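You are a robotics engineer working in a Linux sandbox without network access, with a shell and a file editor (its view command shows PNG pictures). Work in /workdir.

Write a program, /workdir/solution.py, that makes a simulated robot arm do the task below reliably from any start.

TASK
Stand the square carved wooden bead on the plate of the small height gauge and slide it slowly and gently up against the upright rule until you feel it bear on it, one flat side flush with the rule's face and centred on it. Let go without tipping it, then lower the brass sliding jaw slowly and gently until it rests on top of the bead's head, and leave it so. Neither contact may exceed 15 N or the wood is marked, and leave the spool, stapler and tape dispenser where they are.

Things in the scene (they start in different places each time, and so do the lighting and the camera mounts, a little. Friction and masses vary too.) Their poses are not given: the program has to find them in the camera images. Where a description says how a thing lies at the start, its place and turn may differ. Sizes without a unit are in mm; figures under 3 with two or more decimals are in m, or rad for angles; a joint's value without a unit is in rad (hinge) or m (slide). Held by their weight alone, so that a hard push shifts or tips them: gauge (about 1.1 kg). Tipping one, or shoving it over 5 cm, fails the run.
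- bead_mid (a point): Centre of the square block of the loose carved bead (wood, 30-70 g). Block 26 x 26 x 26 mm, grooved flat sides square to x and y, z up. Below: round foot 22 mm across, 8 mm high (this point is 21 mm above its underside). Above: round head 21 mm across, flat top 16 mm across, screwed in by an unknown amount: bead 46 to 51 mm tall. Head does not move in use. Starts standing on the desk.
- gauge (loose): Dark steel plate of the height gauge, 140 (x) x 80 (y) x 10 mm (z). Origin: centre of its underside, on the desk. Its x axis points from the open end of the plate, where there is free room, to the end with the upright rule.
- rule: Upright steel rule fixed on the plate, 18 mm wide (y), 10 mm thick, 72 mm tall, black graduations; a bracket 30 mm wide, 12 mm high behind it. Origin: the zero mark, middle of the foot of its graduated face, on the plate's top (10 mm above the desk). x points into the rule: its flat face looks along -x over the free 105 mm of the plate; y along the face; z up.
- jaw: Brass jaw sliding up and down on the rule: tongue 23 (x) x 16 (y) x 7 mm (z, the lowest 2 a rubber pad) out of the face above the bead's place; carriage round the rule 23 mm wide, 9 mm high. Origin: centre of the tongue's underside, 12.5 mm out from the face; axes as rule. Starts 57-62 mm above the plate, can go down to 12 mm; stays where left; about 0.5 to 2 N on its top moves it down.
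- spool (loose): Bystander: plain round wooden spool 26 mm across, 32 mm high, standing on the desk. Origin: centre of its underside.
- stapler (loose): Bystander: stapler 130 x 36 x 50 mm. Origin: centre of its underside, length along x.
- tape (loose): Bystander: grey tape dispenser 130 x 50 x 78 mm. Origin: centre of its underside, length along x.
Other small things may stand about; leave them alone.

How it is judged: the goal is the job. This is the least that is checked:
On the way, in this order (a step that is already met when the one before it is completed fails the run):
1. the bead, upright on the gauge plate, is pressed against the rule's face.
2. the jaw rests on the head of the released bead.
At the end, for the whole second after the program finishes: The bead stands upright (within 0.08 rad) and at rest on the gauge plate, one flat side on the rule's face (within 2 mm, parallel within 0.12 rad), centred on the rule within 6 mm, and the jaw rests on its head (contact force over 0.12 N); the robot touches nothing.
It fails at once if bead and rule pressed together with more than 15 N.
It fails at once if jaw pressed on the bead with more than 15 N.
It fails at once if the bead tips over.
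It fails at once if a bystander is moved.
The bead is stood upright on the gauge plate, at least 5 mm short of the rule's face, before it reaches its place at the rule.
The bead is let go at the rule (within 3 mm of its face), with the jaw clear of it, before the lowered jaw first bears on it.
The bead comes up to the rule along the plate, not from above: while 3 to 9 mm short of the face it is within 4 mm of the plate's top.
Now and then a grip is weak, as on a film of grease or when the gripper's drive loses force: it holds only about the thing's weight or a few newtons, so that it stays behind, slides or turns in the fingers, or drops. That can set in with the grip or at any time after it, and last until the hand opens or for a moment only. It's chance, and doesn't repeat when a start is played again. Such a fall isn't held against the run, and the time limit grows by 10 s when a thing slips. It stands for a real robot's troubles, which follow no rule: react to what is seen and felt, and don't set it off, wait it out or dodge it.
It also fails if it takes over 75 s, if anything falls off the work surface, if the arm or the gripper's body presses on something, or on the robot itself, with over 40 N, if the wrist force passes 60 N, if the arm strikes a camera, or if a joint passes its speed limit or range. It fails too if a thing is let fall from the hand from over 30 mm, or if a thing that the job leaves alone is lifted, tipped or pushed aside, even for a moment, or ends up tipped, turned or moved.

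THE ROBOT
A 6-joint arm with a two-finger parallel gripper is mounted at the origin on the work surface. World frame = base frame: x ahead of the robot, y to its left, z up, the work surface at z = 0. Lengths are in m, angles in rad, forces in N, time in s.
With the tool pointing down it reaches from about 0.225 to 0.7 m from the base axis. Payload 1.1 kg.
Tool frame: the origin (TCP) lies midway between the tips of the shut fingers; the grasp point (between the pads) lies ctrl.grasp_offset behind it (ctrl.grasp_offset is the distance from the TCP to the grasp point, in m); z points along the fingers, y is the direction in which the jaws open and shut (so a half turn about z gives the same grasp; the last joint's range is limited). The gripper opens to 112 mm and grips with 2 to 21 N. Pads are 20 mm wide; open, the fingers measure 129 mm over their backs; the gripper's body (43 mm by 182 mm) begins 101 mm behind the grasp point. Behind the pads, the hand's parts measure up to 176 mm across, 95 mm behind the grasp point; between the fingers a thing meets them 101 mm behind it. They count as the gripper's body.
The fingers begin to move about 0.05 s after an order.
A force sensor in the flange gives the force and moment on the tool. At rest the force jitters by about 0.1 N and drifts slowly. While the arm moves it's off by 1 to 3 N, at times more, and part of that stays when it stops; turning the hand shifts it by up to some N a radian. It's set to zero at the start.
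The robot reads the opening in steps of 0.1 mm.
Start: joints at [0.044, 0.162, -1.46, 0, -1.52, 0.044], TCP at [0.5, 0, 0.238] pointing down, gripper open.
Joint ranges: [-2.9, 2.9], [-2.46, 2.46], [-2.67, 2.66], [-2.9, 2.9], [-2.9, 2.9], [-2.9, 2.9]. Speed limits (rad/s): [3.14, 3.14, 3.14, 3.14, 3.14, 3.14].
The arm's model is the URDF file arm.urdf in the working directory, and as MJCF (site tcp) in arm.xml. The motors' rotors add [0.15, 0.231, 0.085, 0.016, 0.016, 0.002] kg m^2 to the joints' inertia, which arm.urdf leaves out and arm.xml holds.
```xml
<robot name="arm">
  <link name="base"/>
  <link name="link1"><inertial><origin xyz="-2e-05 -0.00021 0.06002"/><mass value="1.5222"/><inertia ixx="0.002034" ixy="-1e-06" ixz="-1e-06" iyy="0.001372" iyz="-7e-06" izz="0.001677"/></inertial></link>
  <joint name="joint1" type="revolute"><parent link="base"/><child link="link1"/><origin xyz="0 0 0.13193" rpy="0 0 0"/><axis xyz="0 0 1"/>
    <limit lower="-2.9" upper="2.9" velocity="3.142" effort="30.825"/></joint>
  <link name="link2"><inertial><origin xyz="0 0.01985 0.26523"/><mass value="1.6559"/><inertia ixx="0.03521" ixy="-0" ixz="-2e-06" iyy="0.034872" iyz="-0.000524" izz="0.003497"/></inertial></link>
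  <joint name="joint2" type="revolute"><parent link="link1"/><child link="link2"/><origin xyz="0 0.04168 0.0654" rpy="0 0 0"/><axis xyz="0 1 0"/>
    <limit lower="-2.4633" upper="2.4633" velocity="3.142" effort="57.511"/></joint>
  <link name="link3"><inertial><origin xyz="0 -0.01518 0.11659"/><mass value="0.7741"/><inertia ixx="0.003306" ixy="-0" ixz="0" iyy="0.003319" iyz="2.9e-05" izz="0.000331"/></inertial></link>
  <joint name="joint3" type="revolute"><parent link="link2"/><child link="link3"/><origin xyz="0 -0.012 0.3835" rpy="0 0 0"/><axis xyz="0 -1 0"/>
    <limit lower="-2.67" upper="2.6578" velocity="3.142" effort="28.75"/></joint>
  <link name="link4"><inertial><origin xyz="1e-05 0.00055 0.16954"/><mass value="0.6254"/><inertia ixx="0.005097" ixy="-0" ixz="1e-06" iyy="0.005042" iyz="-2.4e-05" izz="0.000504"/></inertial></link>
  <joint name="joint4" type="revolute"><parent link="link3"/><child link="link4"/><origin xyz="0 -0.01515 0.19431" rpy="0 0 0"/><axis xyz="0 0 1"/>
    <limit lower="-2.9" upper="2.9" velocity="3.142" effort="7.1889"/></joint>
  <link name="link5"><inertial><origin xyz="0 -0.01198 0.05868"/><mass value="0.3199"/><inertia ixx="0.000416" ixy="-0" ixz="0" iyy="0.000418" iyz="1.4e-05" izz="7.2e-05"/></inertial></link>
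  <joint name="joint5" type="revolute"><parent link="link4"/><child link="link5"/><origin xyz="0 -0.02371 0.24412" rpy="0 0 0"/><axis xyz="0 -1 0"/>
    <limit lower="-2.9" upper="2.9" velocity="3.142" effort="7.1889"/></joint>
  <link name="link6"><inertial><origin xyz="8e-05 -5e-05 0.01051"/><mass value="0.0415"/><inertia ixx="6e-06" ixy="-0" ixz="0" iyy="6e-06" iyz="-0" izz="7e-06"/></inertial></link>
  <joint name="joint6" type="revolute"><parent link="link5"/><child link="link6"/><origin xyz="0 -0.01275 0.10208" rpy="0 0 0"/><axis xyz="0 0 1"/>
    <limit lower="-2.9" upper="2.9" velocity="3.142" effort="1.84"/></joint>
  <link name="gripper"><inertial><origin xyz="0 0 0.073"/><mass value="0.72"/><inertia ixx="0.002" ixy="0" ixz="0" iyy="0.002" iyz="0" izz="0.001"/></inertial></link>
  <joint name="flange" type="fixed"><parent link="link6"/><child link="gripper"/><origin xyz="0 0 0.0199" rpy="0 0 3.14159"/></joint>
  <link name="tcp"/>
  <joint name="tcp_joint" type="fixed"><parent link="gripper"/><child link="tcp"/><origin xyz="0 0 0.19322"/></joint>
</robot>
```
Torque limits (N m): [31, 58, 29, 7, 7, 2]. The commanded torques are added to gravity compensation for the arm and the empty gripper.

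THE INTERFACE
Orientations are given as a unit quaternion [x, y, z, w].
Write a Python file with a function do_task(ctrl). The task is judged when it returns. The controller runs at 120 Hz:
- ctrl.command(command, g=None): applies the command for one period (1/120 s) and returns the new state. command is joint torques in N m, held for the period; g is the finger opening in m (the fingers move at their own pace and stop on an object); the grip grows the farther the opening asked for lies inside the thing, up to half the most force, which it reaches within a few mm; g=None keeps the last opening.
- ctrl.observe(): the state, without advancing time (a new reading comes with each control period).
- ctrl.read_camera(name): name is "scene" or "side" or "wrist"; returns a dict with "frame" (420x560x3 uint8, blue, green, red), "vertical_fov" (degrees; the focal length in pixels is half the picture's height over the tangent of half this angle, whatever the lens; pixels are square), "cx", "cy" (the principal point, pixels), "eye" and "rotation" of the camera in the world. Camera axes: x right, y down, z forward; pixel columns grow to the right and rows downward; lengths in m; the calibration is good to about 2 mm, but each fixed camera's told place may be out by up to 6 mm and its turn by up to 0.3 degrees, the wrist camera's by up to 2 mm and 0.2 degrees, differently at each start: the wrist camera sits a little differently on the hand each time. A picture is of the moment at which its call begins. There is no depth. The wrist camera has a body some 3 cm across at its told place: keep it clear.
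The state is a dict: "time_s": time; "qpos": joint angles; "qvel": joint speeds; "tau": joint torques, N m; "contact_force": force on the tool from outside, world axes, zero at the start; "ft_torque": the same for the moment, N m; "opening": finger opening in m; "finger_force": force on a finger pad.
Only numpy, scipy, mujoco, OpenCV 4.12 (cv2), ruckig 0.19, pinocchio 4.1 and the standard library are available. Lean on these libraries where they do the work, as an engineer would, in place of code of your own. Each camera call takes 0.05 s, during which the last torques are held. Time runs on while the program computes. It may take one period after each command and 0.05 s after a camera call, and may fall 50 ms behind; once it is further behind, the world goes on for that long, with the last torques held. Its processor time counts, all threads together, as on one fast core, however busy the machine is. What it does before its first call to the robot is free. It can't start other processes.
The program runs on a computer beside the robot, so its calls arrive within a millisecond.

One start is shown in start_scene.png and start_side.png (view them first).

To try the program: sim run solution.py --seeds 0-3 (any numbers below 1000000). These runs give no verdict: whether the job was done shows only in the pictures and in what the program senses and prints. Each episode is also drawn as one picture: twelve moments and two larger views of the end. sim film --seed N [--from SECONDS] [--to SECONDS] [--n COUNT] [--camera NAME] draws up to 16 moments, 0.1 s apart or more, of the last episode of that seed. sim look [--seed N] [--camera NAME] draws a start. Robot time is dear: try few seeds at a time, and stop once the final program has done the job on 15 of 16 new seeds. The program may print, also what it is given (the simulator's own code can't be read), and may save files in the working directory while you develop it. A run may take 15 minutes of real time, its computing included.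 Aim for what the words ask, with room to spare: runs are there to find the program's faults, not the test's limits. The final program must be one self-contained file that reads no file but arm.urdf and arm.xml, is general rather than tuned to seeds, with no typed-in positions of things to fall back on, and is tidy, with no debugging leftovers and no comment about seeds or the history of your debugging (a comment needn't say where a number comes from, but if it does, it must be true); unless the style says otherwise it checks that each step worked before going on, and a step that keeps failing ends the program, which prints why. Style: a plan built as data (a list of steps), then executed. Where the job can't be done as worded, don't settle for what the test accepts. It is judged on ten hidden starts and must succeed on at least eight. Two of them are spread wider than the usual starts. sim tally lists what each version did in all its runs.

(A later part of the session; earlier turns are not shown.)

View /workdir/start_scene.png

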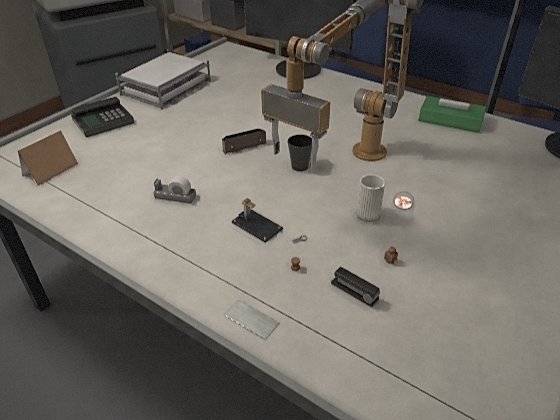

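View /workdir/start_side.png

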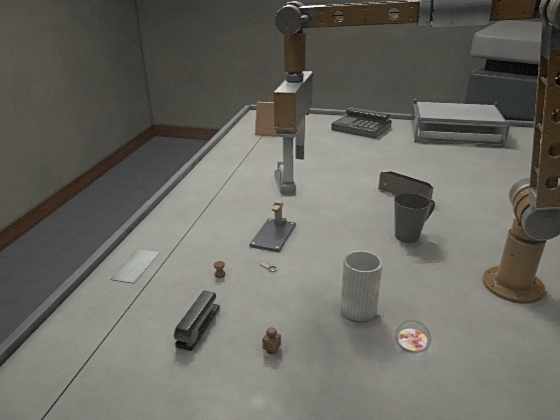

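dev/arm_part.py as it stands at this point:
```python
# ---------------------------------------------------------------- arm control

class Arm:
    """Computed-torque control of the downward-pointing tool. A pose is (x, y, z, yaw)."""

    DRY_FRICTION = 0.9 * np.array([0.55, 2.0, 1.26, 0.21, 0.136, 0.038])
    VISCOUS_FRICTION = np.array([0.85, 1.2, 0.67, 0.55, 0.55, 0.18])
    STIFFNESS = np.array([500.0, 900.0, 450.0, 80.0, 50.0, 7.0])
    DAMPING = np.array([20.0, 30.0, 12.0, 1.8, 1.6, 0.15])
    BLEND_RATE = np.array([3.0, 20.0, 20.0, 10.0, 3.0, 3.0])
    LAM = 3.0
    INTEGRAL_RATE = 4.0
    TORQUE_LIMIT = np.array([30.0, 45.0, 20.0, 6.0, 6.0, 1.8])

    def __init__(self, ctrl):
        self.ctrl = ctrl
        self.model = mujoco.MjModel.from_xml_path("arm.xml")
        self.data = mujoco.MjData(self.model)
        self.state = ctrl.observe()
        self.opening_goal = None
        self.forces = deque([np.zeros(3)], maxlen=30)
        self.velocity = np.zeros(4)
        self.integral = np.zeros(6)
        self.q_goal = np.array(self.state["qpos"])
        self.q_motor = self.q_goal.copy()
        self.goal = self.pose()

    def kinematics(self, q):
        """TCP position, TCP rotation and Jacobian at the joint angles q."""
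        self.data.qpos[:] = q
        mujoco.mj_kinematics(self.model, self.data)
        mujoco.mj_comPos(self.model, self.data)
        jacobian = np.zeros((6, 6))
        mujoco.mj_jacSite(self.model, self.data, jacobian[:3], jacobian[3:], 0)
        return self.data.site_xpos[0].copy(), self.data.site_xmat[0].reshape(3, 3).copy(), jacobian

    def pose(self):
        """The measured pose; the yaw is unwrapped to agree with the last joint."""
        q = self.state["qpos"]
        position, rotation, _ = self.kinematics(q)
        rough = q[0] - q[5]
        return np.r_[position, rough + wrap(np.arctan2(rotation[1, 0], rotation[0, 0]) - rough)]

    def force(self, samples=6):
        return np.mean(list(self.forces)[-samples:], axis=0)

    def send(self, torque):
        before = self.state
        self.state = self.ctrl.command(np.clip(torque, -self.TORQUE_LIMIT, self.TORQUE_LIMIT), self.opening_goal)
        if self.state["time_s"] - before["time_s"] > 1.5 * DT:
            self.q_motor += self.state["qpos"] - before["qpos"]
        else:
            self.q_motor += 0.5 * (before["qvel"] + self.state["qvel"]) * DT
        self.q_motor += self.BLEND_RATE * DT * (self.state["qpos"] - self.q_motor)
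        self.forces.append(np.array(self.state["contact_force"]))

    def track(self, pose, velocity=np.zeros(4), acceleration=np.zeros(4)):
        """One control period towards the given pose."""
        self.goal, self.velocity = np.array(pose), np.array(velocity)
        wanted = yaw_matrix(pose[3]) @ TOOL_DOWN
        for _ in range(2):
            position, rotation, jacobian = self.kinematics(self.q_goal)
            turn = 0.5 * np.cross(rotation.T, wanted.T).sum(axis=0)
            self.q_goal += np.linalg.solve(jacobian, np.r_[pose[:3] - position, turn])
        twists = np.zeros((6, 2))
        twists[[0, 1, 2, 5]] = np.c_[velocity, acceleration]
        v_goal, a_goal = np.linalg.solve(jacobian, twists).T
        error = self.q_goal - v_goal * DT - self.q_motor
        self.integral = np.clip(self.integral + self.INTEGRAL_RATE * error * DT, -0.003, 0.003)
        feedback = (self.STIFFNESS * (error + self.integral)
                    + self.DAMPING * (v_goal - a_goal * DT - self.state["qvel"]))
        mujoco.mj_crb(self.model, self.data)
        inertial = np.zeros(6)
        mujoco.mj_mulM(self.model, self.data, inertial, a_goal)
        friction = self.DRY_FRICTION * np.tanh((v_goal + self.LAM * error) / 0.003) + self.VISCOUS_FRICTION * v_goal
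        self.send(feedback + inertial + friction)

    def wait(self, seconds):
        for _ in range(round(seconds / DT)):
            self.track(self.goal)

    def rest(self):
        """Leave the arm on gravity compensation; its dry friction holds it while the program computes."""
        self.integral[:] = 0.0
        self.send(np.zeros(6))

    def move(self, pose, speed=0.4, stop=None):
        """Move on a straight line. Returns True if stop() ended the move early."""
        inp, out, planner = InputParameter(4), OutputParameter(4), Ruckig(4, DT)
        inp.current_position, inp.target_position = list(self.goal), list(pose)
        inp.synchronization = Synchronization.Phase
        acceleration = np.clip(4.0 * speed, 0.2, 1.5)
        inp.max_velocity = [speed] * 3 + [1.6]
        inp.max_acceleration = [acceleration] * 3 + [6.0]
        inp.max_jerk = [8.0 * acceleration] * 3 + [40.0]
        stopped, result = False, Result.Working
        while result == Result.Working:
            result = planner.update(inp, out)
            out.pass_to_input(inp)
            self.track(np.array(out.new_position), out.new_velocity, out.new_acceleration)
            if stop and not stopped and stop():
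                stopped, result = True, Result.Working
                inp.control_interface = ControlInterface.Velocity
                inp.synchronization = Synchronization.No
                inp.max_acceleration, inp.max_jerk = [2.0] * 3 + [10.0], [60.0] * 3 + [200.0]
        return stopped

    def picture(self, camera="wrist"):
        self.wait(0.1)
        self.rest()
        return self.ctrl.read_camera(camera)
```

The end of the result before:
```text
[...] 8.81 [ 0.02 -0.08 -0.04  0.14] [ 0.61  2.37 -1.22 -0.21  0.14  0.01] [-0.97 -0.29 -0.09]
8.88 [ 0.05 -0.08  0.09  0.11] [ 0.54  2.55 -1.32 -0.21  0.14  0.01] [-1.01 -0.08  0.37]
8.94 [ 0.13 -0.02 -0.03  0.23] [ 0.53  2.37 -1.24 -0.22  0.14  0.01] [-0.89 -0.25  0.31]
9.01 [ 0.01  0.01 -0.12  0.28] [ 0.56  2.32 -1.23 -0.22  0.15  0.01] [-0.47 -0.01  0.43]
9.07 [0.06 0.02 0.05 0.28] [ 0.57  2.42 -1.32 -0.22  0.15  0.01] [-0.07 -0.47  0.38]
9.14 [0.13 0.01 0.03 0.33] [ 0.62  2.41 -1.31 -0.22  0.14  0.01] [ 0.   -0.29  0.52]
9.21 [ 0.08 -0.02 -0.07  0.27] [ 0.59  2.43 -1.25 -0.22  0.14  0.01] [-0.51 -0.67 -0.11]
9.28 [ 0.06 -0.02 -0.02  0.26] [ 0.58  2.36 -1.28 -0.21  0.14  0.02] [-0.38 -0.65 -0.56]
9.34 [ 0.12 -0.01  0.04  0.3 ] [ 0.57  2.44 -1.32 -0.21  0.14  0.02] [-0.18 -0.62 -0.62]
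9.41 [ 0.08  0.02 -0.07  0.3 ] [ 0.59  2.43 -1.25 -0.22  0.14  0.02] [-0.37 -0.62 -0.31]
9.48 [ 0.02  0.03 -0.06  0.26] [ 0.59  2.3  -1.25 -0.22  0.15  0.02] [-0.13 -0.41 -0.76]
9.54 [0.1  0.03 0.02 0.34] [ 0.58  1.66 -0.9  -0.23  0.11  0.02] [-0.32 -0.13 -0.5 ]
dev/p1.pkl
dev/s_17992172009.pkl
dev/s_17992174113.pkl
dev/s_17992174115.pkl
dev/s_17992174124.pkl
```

```bash
cd /workdir; python - <<'E'
s=open('dev/arm_part.py').read()
s=s.replace('''        self.q_motor += self.BLEND_RATE * DT * (self.state["qpos"] - self.q_motor)
''','''        play = np.clip(self.q_motor - self.state["qpos"], -self.BACKLASH, self.BACKLASH)
        self.q_motor = self.state["qpos"] + (1.0 - self.BLEND_RATE * DT) * play
''').replace("    LAM = 3.0\n","    BACKLASH = 0.0025\n").replace("self.LAM","3.0").replace("[3.0, 20.0, 20.0, 10.0, 3.0, 3.0]","[4.0, 20.0, 20.0, 15.0, 4.0, 15.0]")
open('dev/arm_part.py','w').write(s)
import pickle,glob,cv2,numpy as np
R=[]
for f in sorted(glob.glob('dev/s_*.pkl')):
    S=pickle.load(open(f,'rb'));R.append(np.hstack([k['frame'] for n,k,s,p in S if n=='wrist']))
cv2.imwrite('pics/m.png',cv2.resize(np.vstack(R),None,fx=.88,fy=.88,interpolation=cv2.INTER_AREA))
E
```

View /workdir/pics/m.png

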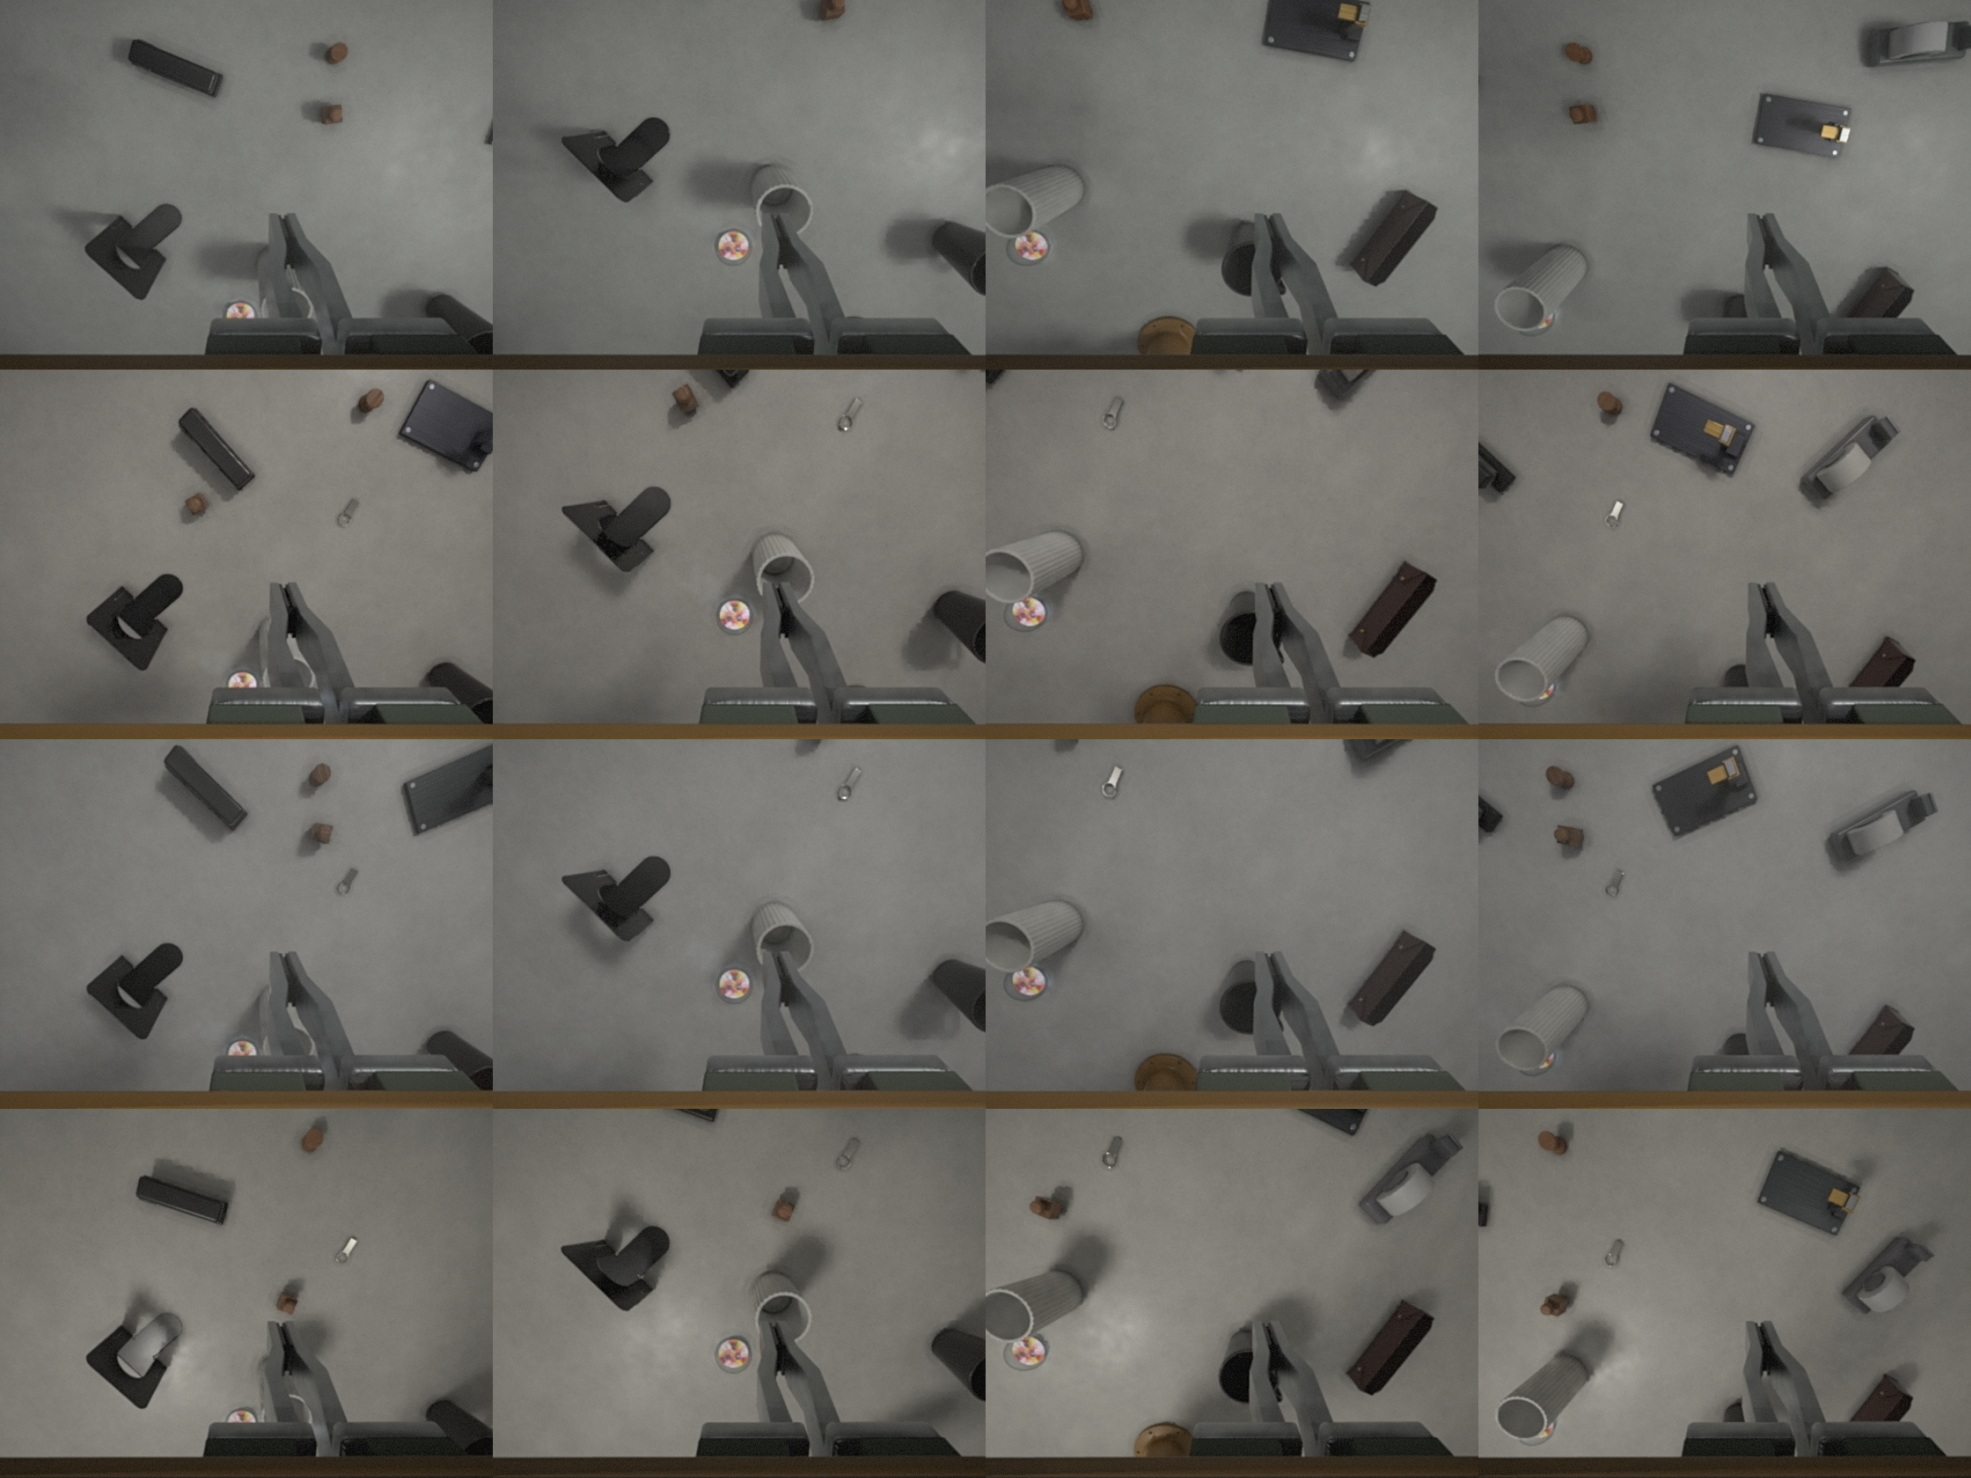

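```bash
cd /workdir; cat > dev/col.py <<'E'
import pickle,glob,cv2,numpy as np
fr=[cv2.imread(f'dev/looks/wrist_{i}.png') for i in range(1,25)]
T=[]
for f in fr:
    g=cv2.GaussianBlur(f.astype(np.float32),(0,0),.7);w=np.median(g[:300:4,::4].reshape(-1,3),0);g=g/w
    b,gr,r=cv2.split(g);s=(r-b)/(r+b+.15);h=(gr-b)/np.maximum(r-b,1e-3)
    m=(s>.12).astype(np.uint8);m[330:]=0
    n,l,st,c=cv2.connectedComponentsWithStats(m);o=[]
    for i in range(1,n):
        if st[i,4]>60:
            k=l==i;o.append('a%d s%.2f h%.2f(%.2f-%.2f) r%.2f'%(st[i,4],np.median(s[k]),np.median(h[k]),*np.percentile(h[k],[10,90]),np.median(r[k])))
            if st[i,4]>350 and len(T)<24:
                x,y=np.clip(c[i].astype(int),[40,40],[520,380]);a=f[y-40:y+40,x-40:x+40];ss=cv2.cvtColor(np.clip(s*600,0,255).astype(np.uint8)[y-40:y+40,x-40:x+40],8)
                T.append(cv2.resize(np.hstack([cv2.convertScaleAbs(a,alpha=1.6),ss]),None,fx=3,fy=3,interpolation=0))
    print(o)
cv2.imwrite('pics/m.png',np.vstack([np.hstack(T[i:i+4]) for i in range(0,24,4)]))
E
python dev/col.py
```

View /workdir/pics/m.png

```text
['a552 s0.23 h0.57(0.55-0.58) r0.67', 'a337 s0.15 h0.35(0.33-0.36) r0.67']
['a629 s0.23 h0.41(0.39-0.43) r0.64', 'a761 s0.19 h0.41(0.39-0.43) r0.52', 'a430 s0.24 h0.60(0.56-0.62) r0.55']
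['a362 s0.21 h0.61(0.57-0.63) r0.63', 'a481 s0.18 h0.39(0.37-0.41) r0.56']
['a717 s0.18 h0.41(0.35-0.43) r0.53', 'a498 s0.21 h0.67(0.62-0.68) r0.78']
['a540 s0.18 h0.39(0.37-0.41) r0.63', 'a222 s0.24 h0.64(0.59-0.65) r0.46', 'a595 s0.16 h0.38(0.35-0.42) r0.45']
['a732 s0.22 h0.44(0.41-0.46) r0.67', 'a517 s0.23 h0.64(0.58-0.66) r0.83']
['a469 s0.15 h0.35(0.33-0.37) r0.71', 'a543 s0.23 h0.65(0.62-0.66) r0.80', 'a748 s0.18 h0.38(0.36-0.40) r0.53']
['a490 s0.20 h0.37(0.35-0.38) r0.64', 'a597 s0.24 h0.62(0.60-0.63) r0.82', 'a576 s0.18 h0.37(0.35-0.38) r0.62']
['a451 s0.16 h0.36(0.35-0.38) r0.75', 'a511 s0.21 h0.62(0.60-0.64) r0.84']
['a92 s0.19 h0.38(0.37-0.39) r0.68', 'a454 s0.16 h0.36(0.33-0.38) r0.56']
['a630 s0.23 h0.41(0.40-0.42) r0.68', 'a758 s0.23 h0.41(0.40-0.43) r0.47']
['a674 s0.24 h0.36(0.35-0.38) r0.67', 'a624 s0.25 h0.56(0.52-0.58) r1.02', 'a619 s0.23 h0.37(0.35-0.38) r0.66']
['a463 s0.22 h0.64(0.61-0.65) r0.78', 'a282 s0.14 h0.37(0.35-0.39) r0.52']
['a320 s0.13 h0.39(0.37-0.40) r0.72']
['a492 s0.17 h0.36(0.35-0.38) r0.69', 'a333 s0.15 h0.37(0.36-0.39) r0.74', 'a496 s0.22 h0.60(0.58-0.61) r0.87']
['a654 s0.24 h0.36(0.35-0.38) r0.72', 'a560 s0.20 h0.36(0.34-0.37) r0.73']
['a80 s0.18 h0.59(0.56-0.61) r0.34', 'a255 s0.14 h0.41(0.38-0.44) r0.61']
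['a512 s0.19 h0.39(0.37-0.41) r0.59', 'a587 s0.18 h0.40(0.38-0.42) r0.69', 'a559 s0.23 h0.64(0.60-0.65) r0.78']
['a601 s0.20 h0.45(0.43-0.45) r0.76', 'a636 s0.24 h0.69(0.67-0.70) r1.40', 'a833 s0.19 h0.43(0.39-0.44) r0.59']
['a493 s0.16 h0.31(0.29-0.33) r0.63', 'a425 s0.16 h0.33(0.31-0.34) r0.62', 'a495 s0.25 h0.56(0.53-0.57) r1.20']
['a91 s0.17 h0.39(0.36-0.41) r0.46', 'a761 s0.25 h0.60(0.57-0.61) r0.62', 'a715 s0.18 h0.37(0.35-0.39) r0.60']
['a455 s0.18 h0.31(0.30-0.34) r0.70', 'a766 s0.17 h0.33(0.30-0.35) r0.57', 'a570 s0.24 h0.62(0.59-0.63) r0.75']
['a63 s0.16 h0.39(0.37-0.42) r0.42', 'a818 s0.24 h0.63(0.59-0.65) r1.34', 'a863 s0.18 h0.40(0.38-0.42) r0.60']
['a674 s0.22 h0.41(0.40-0.44) r0.69', 'a551 s0.19 h0.41(0.39-0.42) r0.62', 'a475 s0.22 h0.64(0.60-0.65) r0.71']
```

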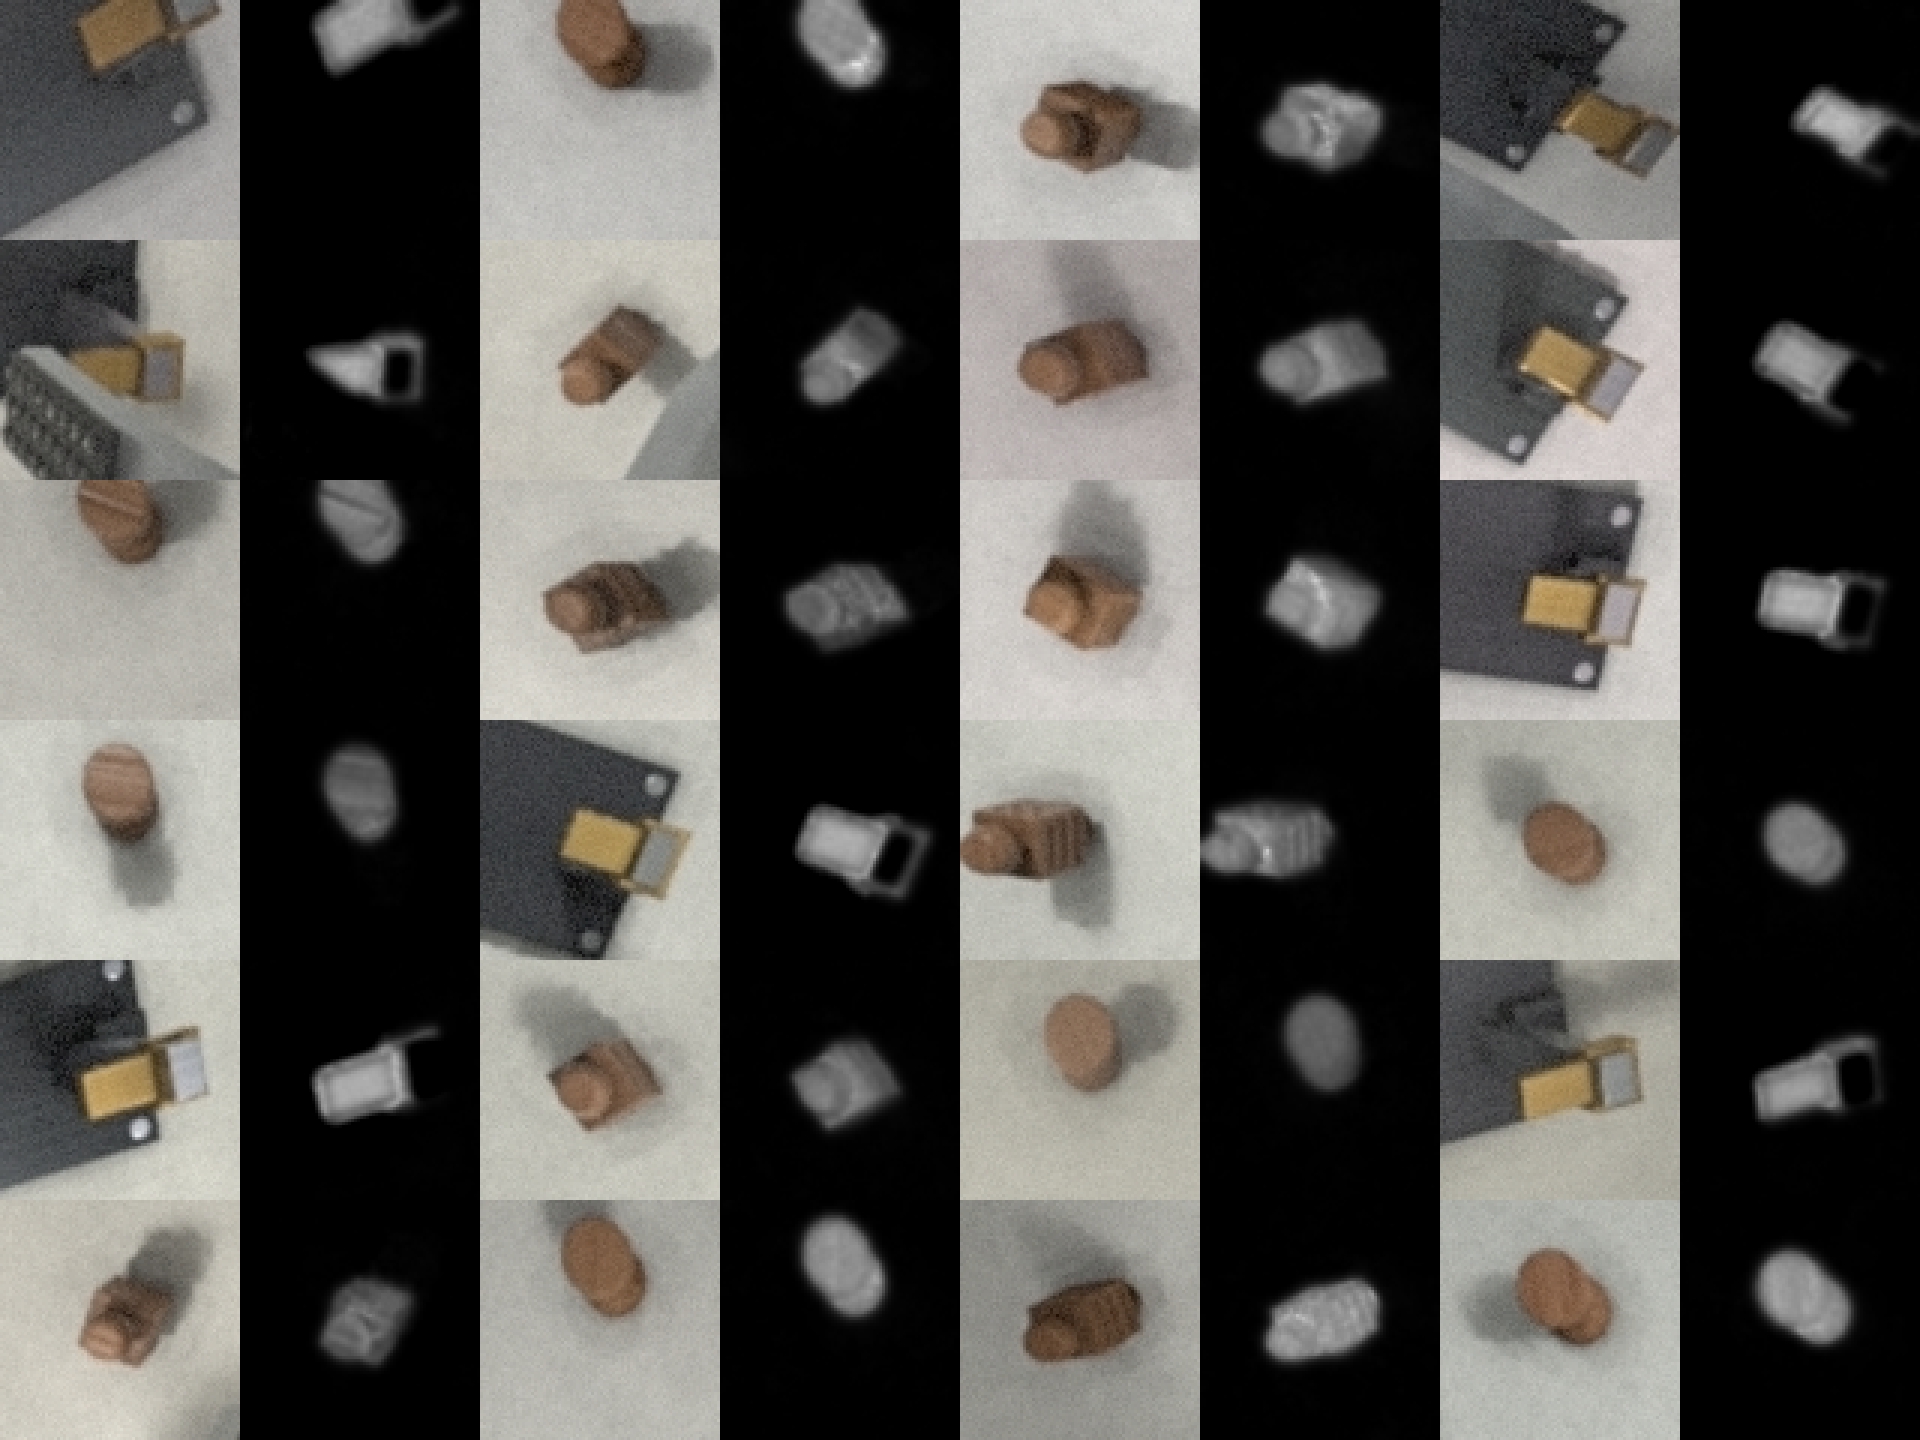

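```bash
cd /workdir; cat > dev/head.py <<'E'
"""Stand the carved bead against the height gauge's rule and lower the jaw onto its head.

The job is the list PLAN at the end of the file. Every step checks its own result and
raises StepFailed if it is not as it should be; the plan says where to resume then.
Lengths are in m, angles in rad, forces in N.
"""

from collections import deque
from dataclasses import dataclass, field
from typing import Callable, Optional

import cv2
import mujoco
import numpy as np
from ruckig import ControlInterface, InputParameter, OutputParameter, Result, Ruckig, Synchronization
from scipy.ndimage import map_coordinates
from scipy.optimize import least_squares
from scipy.spatial.transform import Rotation

DT = 1.0 / 120.0
TOOL_DOWN = np.diag([1.0, -1.0, -1.0])

# The gauge, in its own frame.
PLATE_HALF = np.array([0.070, 0.040])
PLATE_TOP = 0.010
FACE_X = 0.035
TONGUE_X = FACE_X - 0.0125
TONGUE_THICKNESS = 0.007
TONGUE_TOP_RANGE = (0.074, 0.079)

# The bead, from its underside.
BLOCK_HALF = 0.013
BLOCK_Z = (0.008, 0.034)
BEAD_HEIGHT_RANGE = (0.046, 0.051)


class StepFailed(Exception):
    """A step's check did not hold."""


def require(condition, reason):
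    if not condition:
        raise StepFailed(reason)


def wrap(angle, period=2 * np.pi):
    return (angle + period / 2) % period - period / 2


def yaw_matrix(yaw):
    c, s = np.cos(yaw), np.sin(yaw)
    return np.array([[c, -s, 0.0], [s, c, 0.0], [0.0, 0.0, 1.0]])


def to_world(pose, points):
    """Points given in the frame of a pose (x, y, z, yaw), in the world."""
    return np.asarray(points) @ yaw_matrix(pose[3]).T + pose[:3]


def to_local(pose, points):
    return (np.asarray(points) - pose[:3]) @ yaw_matrix(pose[3])


def box(xs, ys, zs):
    return np.array([[x, y, z] for x in xs for y in ys for z in zs])


def rings(*profile):
    """Points on a solid of revolution given as (radius, height) pairs."""
    angles = np.linspace(0.0, 2 * np.pi, 20, endpoint=False)
    return np.array([[r * np.cos(a), r * np.sin(a), z] for r, z in profile for a in angles])


E
cat > dev/vision_part.py <<'E'
# ---------------------------------------------------------------- vision

class View:
    """A picture with its camera, balanced so that the desk is neutral grey of brightness 1."""

    def __init__(self, shot, hand=()):
        image = cv2.GaussianBlur(shot["frame"].astype(np.float32), (0, 0), 0.7)
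        self.size = np.array(image.shape[1::-1])
        image /= np.median(image[100:320:4, ::4].reshape(-1, 3), axis=0)
        blue, green, red = cv2.split(image)
        self.grey = (blue + green + red) / 3.0
        self.warmth = (red - blue) / (red + blue + 0.15)
        self.yellow = cv2.blur(green - 0.5 * (red + blue), (3, 3)) > 0.0
        focal = 0.5 * self.size[1] / np.tan(np.radians(shot["vertical_fov"]) / 2)
        intrinsics = np.array([[focal, 0.0, shot["cx"]], [0.0, focal, shot["cy"]], [0.0, 0.0, 1.0]])
        self.eye = np.array(shot["eye"])
        self.matrix = intrinsics @ Rotation.from_quat(shot["rotation"]).as_matrix().T
        self.focal = focal
        self.hidden = np.zeros(self.grey.shape, np.uint8)
        cv2.rectangle(self.hidden, (0, 0), tuple(int(n) - 1 for n in self.size), 1, 3)
        for part in hand:
            cv2.fillConvexPoly(self.hidden, cv2.convexHull(self.project(part).round().astype(np.int32)), 1)

    def project(self, points):
        rays = (points - self.eye) @ self.matrix.T
        return rays[..., :2] / rays[..., 2:]

    def on_plane(self, pixel, z):
        ray = np.linalg.solve(self.matrix, np.r_[pixel, 1.0])
        return self.eye + ray * (z - self.eye[2]) / ray[2]

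    def pixel_size(self, point):
        return np.linalg.norm(point - self.eye) / self.focal

    def sample(self, image, pixels, outside=0):
        return map_coordinates(image, [pixels[..., 1], pixels[..., 0]], order=1, cval=outside)

    def blobs(self, material, z, areas):
        """(place at height z, mask) of the "wood" or "brass" patches whose area lies in the range."""
        mask = (self.warmth > 0.06) & (self.yellow == (material == "brass"))
        mask = cv2.morphologyEx(mask.astype(np.uint8), cv2.MORPH_OPEN, np.ones((3, 3), np.uint8))
        count, labels, stats, centres = cv2.connectedComponentsWithStats(mask)
        found = []
        for i in range(1, count):
            place = self.on_plane(centres[i], z)
            if areas[0] < stats[i, cv2.CC_STAT_AREA] * self.pixel_size(place) ** 2 < areas[1]:
                found.append((place, labels == i))
        return found

    def outline(self, mask):
        """Sub-pixel outline of a wooden patch, without the stretches where something may cover it."""
        x, y, w, h = cv2.boundingRect(mask.astype(np.uint8))
        x, y = max(x - 4, 0), max(y - 4, 0)
        window = np.s_[y:y + h + 8, x:x + w + 8]
        kernel = np.ones((5, 5), np.uint8)
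        near = cv2.dilate(mask[window].astype(np.uint8), kernel)
        level = 0.42 * np.median(self.warmth[mask])
        fine = cv2.resize(self.warmth[window] * near, None, fx=3, fy=3) > level
        contours, _ = cv2.findContours(fine.astype(np.uint8), cv2.RETR_EXTERNAL, cv2.CHAIN_APPROX_NONE)
        contour = max(contours, key=len)[:, 0]
        points = (contour[::max(len(contour) // 70, 1)] - 1.0) / 3.0
        brass = (self.yellow[window] & (self.warmth[window] > 0.1)).astype(np.uint8)
        covered = self.hidden[window] | cv2.dilate(brass, kernel, iterations=2)
        return points[self.sample(covered.astype(np.float32), points) < 0.5] + [x, y]


def bead_parts(height):
    sides = (-BLOCK_HALF, BLOCK_HALF)
    head = rings((0.008, height - 0.012), (0.0105, height - 0.008), (0.0105, height - 0.004), (0.008, height))
    return [rings((0.011, 0.0), (0.011, BLOCK_Z[0])), box(sides, sides, BLOCK_Z), head]


BEAD_PARTS = bead_parts(np.mean(BEAD_HEIGHT_RANGE))
SPOOL_PARTS = [rings((0.013, 0.0), (0.013, 0.005)), rings((0.008, 0.0), (0.008, 0.032)),
               rings((0.013, 0.027), (0.013, 0.032))]
WOOD_AREAS = (250e-6, 3000e-6)
BRASS_AREAS = (150e-6, 1500e-6)


def silhouette_gap(view, outline, parts, pose):
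    """Signed distance, in pixels, of outline points from the silhouette of convex parts at a pose."""
    gaps = []
    for part in parts:
        pixels = view.project(to_world(pose, part))
        hull = pixels[cv2.convexHull(pixels.astype(np.float32), returnPoints=False)[:, 0]]
        edges = np.roll(hull, -1, axis=0) - hull
        normals = edges[:, ::-1] * [1.0, -1.0] / np.linalg.norm(edges, axis=1, keepdims=True)
        gaps.append((outline @ normals.T - (hull * normals).sum(axis=1)).max(axis=1))
    return np.min(gaps, axis=0)


def wood_outlines(views, place, radius=0.025):
    """(view, outline) for the views that show a wooden thing whose middle is near the place."""
    found = []
    for view in views:
        blobs = [(np.linalg.norm(at - place), mask) for at, mask in view.blobs("wood", place[2], WOOD_AREAS)]
        if blobs:
            distance, mask = min(blobs, key=lambda blob: blob[0])
            outline = view.outline(mask) if distance < radius else ()
            if len(outline) >= 20:
                found.append((view, outline))
    return found


def fit_upright(outlines, parts, guess, turns=(0.0, 0.52, 1.05)):
    """Pose of an upright thing at the guessed height, and the rms misfit of its outline in m."""
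    scales = [view.pixel_size(guess[:3]) for view, _ in outlines]

    def misfit_mm(p):
        pose = guess + [p[0] / 1000, p[1] / 1000, 0.0, p[2] / 20]
        return np.concatenate([1000 * scale * silhouette_gap(view, outline, parts, pose)
                               for scale, (view, outline) in zip(scales, outlines)])

    fits = [least_squares(misfit_mm, [0.0, 0.0, 20 * turn], loss="soft_l1", f_scale=0.7, max_nfev=15, ftol=1e-3)
            for turn in turns]
    best = min(fits, key=lambda fit: fit.cost)
    return guess + [best.x[0] / 1000, best.x[1] / 1000, 0.0, best.x[2] / 20], np.sqrt(np.mean(best.fun ** 2)) / 1000


def find_bead(views):
    """Pose of the wooden thing on the desk that looks most like the bead and least like the spool."""
    places = []
    for view in views:
        for place, _ in view.blobs("wood", 0.024, WOOD_AREAS):
            if all(np.linalg.norm(place - other) > 0.025 for other in places):
                places.append(place)
    ranked = []
    for place in places:
        outlines = wood_outlines(views, place)
        if len(outlines) >= 2:
            guess = np.r_[place[:2], 0.0, 0.0]
            pose, misfit = fit_upright(outlines, BEAD_PARTS, guess)
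            _, spool_misfit = fit_upright(outlines, SPOOL_PARTS, guess, turns=(0.0,))
            print('cand', pose.round(4), round(misfit*1e3,2), round(spool_misfit*1e3,2), len(outlines))  #DEV
            if misfit < min(spool_misfit, 0.0025):
                ranked.append((misfit / spool_misfit, pose))
    require(ranked, "no upright bead is to be seen")
    return min(ranked, key=lambda item: item[0])[1]


def plate_rim():
    """Points on the edge of the plate's top and their outward normals, in the gauge's frame."""
    points, normals = [], []
    for axis in (0, 1):
        for sign in (-1.0, 1.0):
            for along in np.arange(0.005 - PLATE_HALF[1 - axis], PLATE_HALF[1 - axis] - 0.004, 0.005):
                point, normal = np.array([along, along, PLATE_TOP]), np.zeros(3)
                point[axis], normal[axis] = sign * PLATE_HALF[axis], sign
                points.append(point)
                normals.append(normal)
    return np.array(points), np.array(normals)


RIM_POINTS, RIM_NORMALS = plate_rim()


def rim_steps(view, pose, offsets):
    """Rise in brightness across the plate's rim, per rim point and outward offset; 0 where hidden."""
    pixels = view.project(to_world(pose, RIM_POINTS[:, None] + offsets[:, None] * RIM_NORMALS[:, None]))
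    outward = pixels[:, -1:] - pixels[:, :1]
    outward /= np.linalg.norm(outward, axis=-1, keepdims=True)
    steps = view.sample(view.grey, pixels + outward) - view.sample(view.grey, pixels - outward)
    return steps * (view.sample(view.hidden, pixels, outside=1) == 0)


def fit_plate(view, pose):
    """Gauge pose refined on the plate's edges, and the share of the rim that agrees with it."""
    for reach in (0.008, 0.004, 0.002):
        offsets = np.linspace(-reach, reach, 33)
        steps = rim_steps(view, pose, offsets)
        seen = steps.max(axis=1) > 0.05
        if seen.sum() < 20:
            return pose, 0.0
        edge = to_world(pose, RIM_POINTS + offsets[steps.argmax(axis=1), None] * RIM_NORMALS)[seen]

        def misfit_mm(p):
            local = to_local(np.r_[p[0], p[1], 0.0, p[2]], edge)
            return 1000 * ((local * (1.0 + p[3]) - RIM_POINTS[seen]) * RIM_NORMALS[seen]).sum(axis=1)

        fit = least_squares(misfit_mm, [pose[0], pose[1], pose[3], 0.0], loss="cauchy", f_scale=0.5, max_nfev=20)
        pose = np.r_[fit.x[0], fit.x[1], 0.0, fit.x[2]]
    print('plate', pose.round(4), fit.x[3].round(4), np.median(np.abs(fit.fun)).round(2), (np.sum(np.abs(fit.fun) < 1.0) / len(RIM_POINTS)).round(2))  #DEV
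    return pose, np.sum(np.abs(fit.fun) < 1.0) / len(RIM_POINTS)


def find_gauge(views):
    """Gauge pose: the plate's outline is swung about each brass patch until it meets edges."""
    best_pose, best_share = None, 0.4
    offsets = np.linspace(-0.006, 0.006, 9)
    for view in views:
        for place, _ in view.blobs("brass", np.mean(TONGUE_TOP_RANGE), BRASS_AREAS):
            poses = [np.r_[place[:2] - (TONGUE_X + 0.003) * yaw_matrix(yaw)[:2, 0], 0.0, yaw]
                     for yaw in np.arange(-np.pi, np.pi, 0.06)]
            scores = [np.minimum(rim_steps(view, pose, offsets).max(axis=1), 0.2).sum() for pose in poses]
            pose, share = fit_plate(view, poses[np.argmax(scores)])
            if share > best_share:
                best_pose, best_share = pose, share
    require(best_pose is not None, "the height gauge is not to be seen")
    return best_pose


class HeightMap:
    """Upper bound on the height of what stands on the desk: space seen against bare desk is empty."""

    CELL = 0.004
    ORIGIN = np.array([0.1, -0.6])
    SHAPE = (300, 200)
    LEVELS = np.arange(0.004, 0.165, 0.008)

    def __init__(self):
        self.filled = np.ones((len(self.LEVELS), *self.SHAPE), bool)

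    def carve(self, view, margin):
        """Empty the space in front of bare desk, keeping `margin` pixels away from everything else."""
        smooth = cv2.GaussianBlur(view.grey, (0, 0), 0.8)
        slope = cv2.magnitude(cv2.Sobel(smooth, -1, 1, 0), cv2.Sobel(smooth, -1, 0, 1)) / 8.0
        things = ((slope > 0.03) | (smooth < 0.5) | (view.warmth > 0.06)).astype(np.uint8)
        things = cv2.morphologyEx(things, cv2.MORPH_CLOSE, cv2.getStructuringElement(cv2.MORPH_ELLIPSE, (9, 9)))
        things |= view.hidden
        count, labels, stats, _ = cv2.connectedComponentsWithStats(1 - things, connectivity=4)
        desk = stats[:, cv2.CC_STAT_AREA] > 6000
        desk[0] = False
        bare = cv2.erode(desk[labels].astype(np.uint8), np.ones((2 * margin + 1,) * 2, np.uint8))
        view.bare = bare  #DEV
        for level, z in enumerate(self.LEVELS):
            cell_to_ray = np.c_[self.CELL * np.eye(3, 2), np.r_[self.ORIGIN, z] - view.eye]
            self.filled[level] &= cv2.warpPerspective(bare, view.matrix @ cell_to_ray, self.SHAPE[::-1],
                                                      flags=cv2.INTER_NEAREST | cv2.WARP_INVERSE_MAP) == 0

    def columns(self):
        """(x, y, top) of every cell on which something may stand."""
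        layers = np.logical_and.accumulate(self.filled).sum(axis=0)
        rows, cols = np.nonzero(layers)
        return np.c_[np.c_[cols, rows] * self.CELL + self.ORIGIN, self.LEVELS[layers[rows, cols] - 1] + 0.004]


def hand_parts(pose, opening):
    """Convex pieces that cover the fingers and their slides, for masking wrist pictures."""
    parts = [box((-0.03, 0.024), (-0.09, 0.09), (0.100, 0.102))]
    for side in (-1.0, 1.0):
        inner = opening / 2
        tip = box((-0.011, 0.011), (side * (inner - 0.001), side * (inner + 0.010)), (-0.001, 0.025))
        knee = box((-0.013, 0.013), (side * inner, side * (inner + 0.018)), (0.04, 0.1))
        parts.append(np.r_[tip, knee])
    return [to_world(pose, part) for part in parts]


E
cat > dev/tv.py <<'E'
exec(open('dev/head.py').read()+open('dev/vision_part.py').read())
import pickle,glob,time
rows=[]
for f in sorted(glob.glob('dev/s_*.pkl')):
    S=pickle.load(open(f,'rb'));t=time.time()
    V=[View(k,hand_parts(p,s['opening'])) for n,k,s,p in S if n=='wrist'];F=[View(k) for n,k,s,p in S if n!='wrist']
    print(f);b=find_bead(V);t1=time.time();g=find_gauge(V);t2=time.time();H=HeightMap()
    for v in V:H.carve(v,0)
    for v in F:H.carve(v,2)
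    C=H.columns();print(b,g,t1-t,t2-t1,time.time()-t2)
    im=np.zeros((420,560,3),np.uint8)
    for x,y,z in C: cv2.circle(im,(int(280-y*550),int((.9-x)*550)),1,[int(c) for c in cv2.applyColorMap(np.uint8([[30+z*1300]]),2)[0,0]],-1)
    o=[]
    for v in [V[0],V[3],F[0]]:
        a=cv2.cvtColor(np.clip(v.grey*150,0,255).astype(np.uint8),8);a[v.bare==0,2]=200;a[v.hidden>0,1]=200;o.append(a)
    rows.append(np.hstack(o+[im]))
cv2.imwrite('pics/m.png',cv2.resize(np.vstack(rows),None,fx=.88,fy=.88,interpolation=cv2.INTER_AREA))
E
python dev/tv.py
```

View /workdir/pics/m.png

```text
dev/s_17992172009.pkl
cand [ 0.6806  0.0903  0.     -0.2849] 3.6 1.78 2
cand [0.594  0.0926 0.     0.1299] 4.11 3.96 4
cand [ 0.2265  0.2298  0.     -0.1108] 7.43 7.72 2
Traceback (most recent call last):
  File "/workdir/dev/tv.py", line 7, in <module>
    print(f);b=find_bead(V);t1=time.time();g=find_gauge(V);t2=time.time();H=HeightMap()
               ~~~~~~~~~^^^
  File "<string>", line 210, in find_bead
  File "<string>", line 43, in require
StepFailed: no upright bead is to be seen
```

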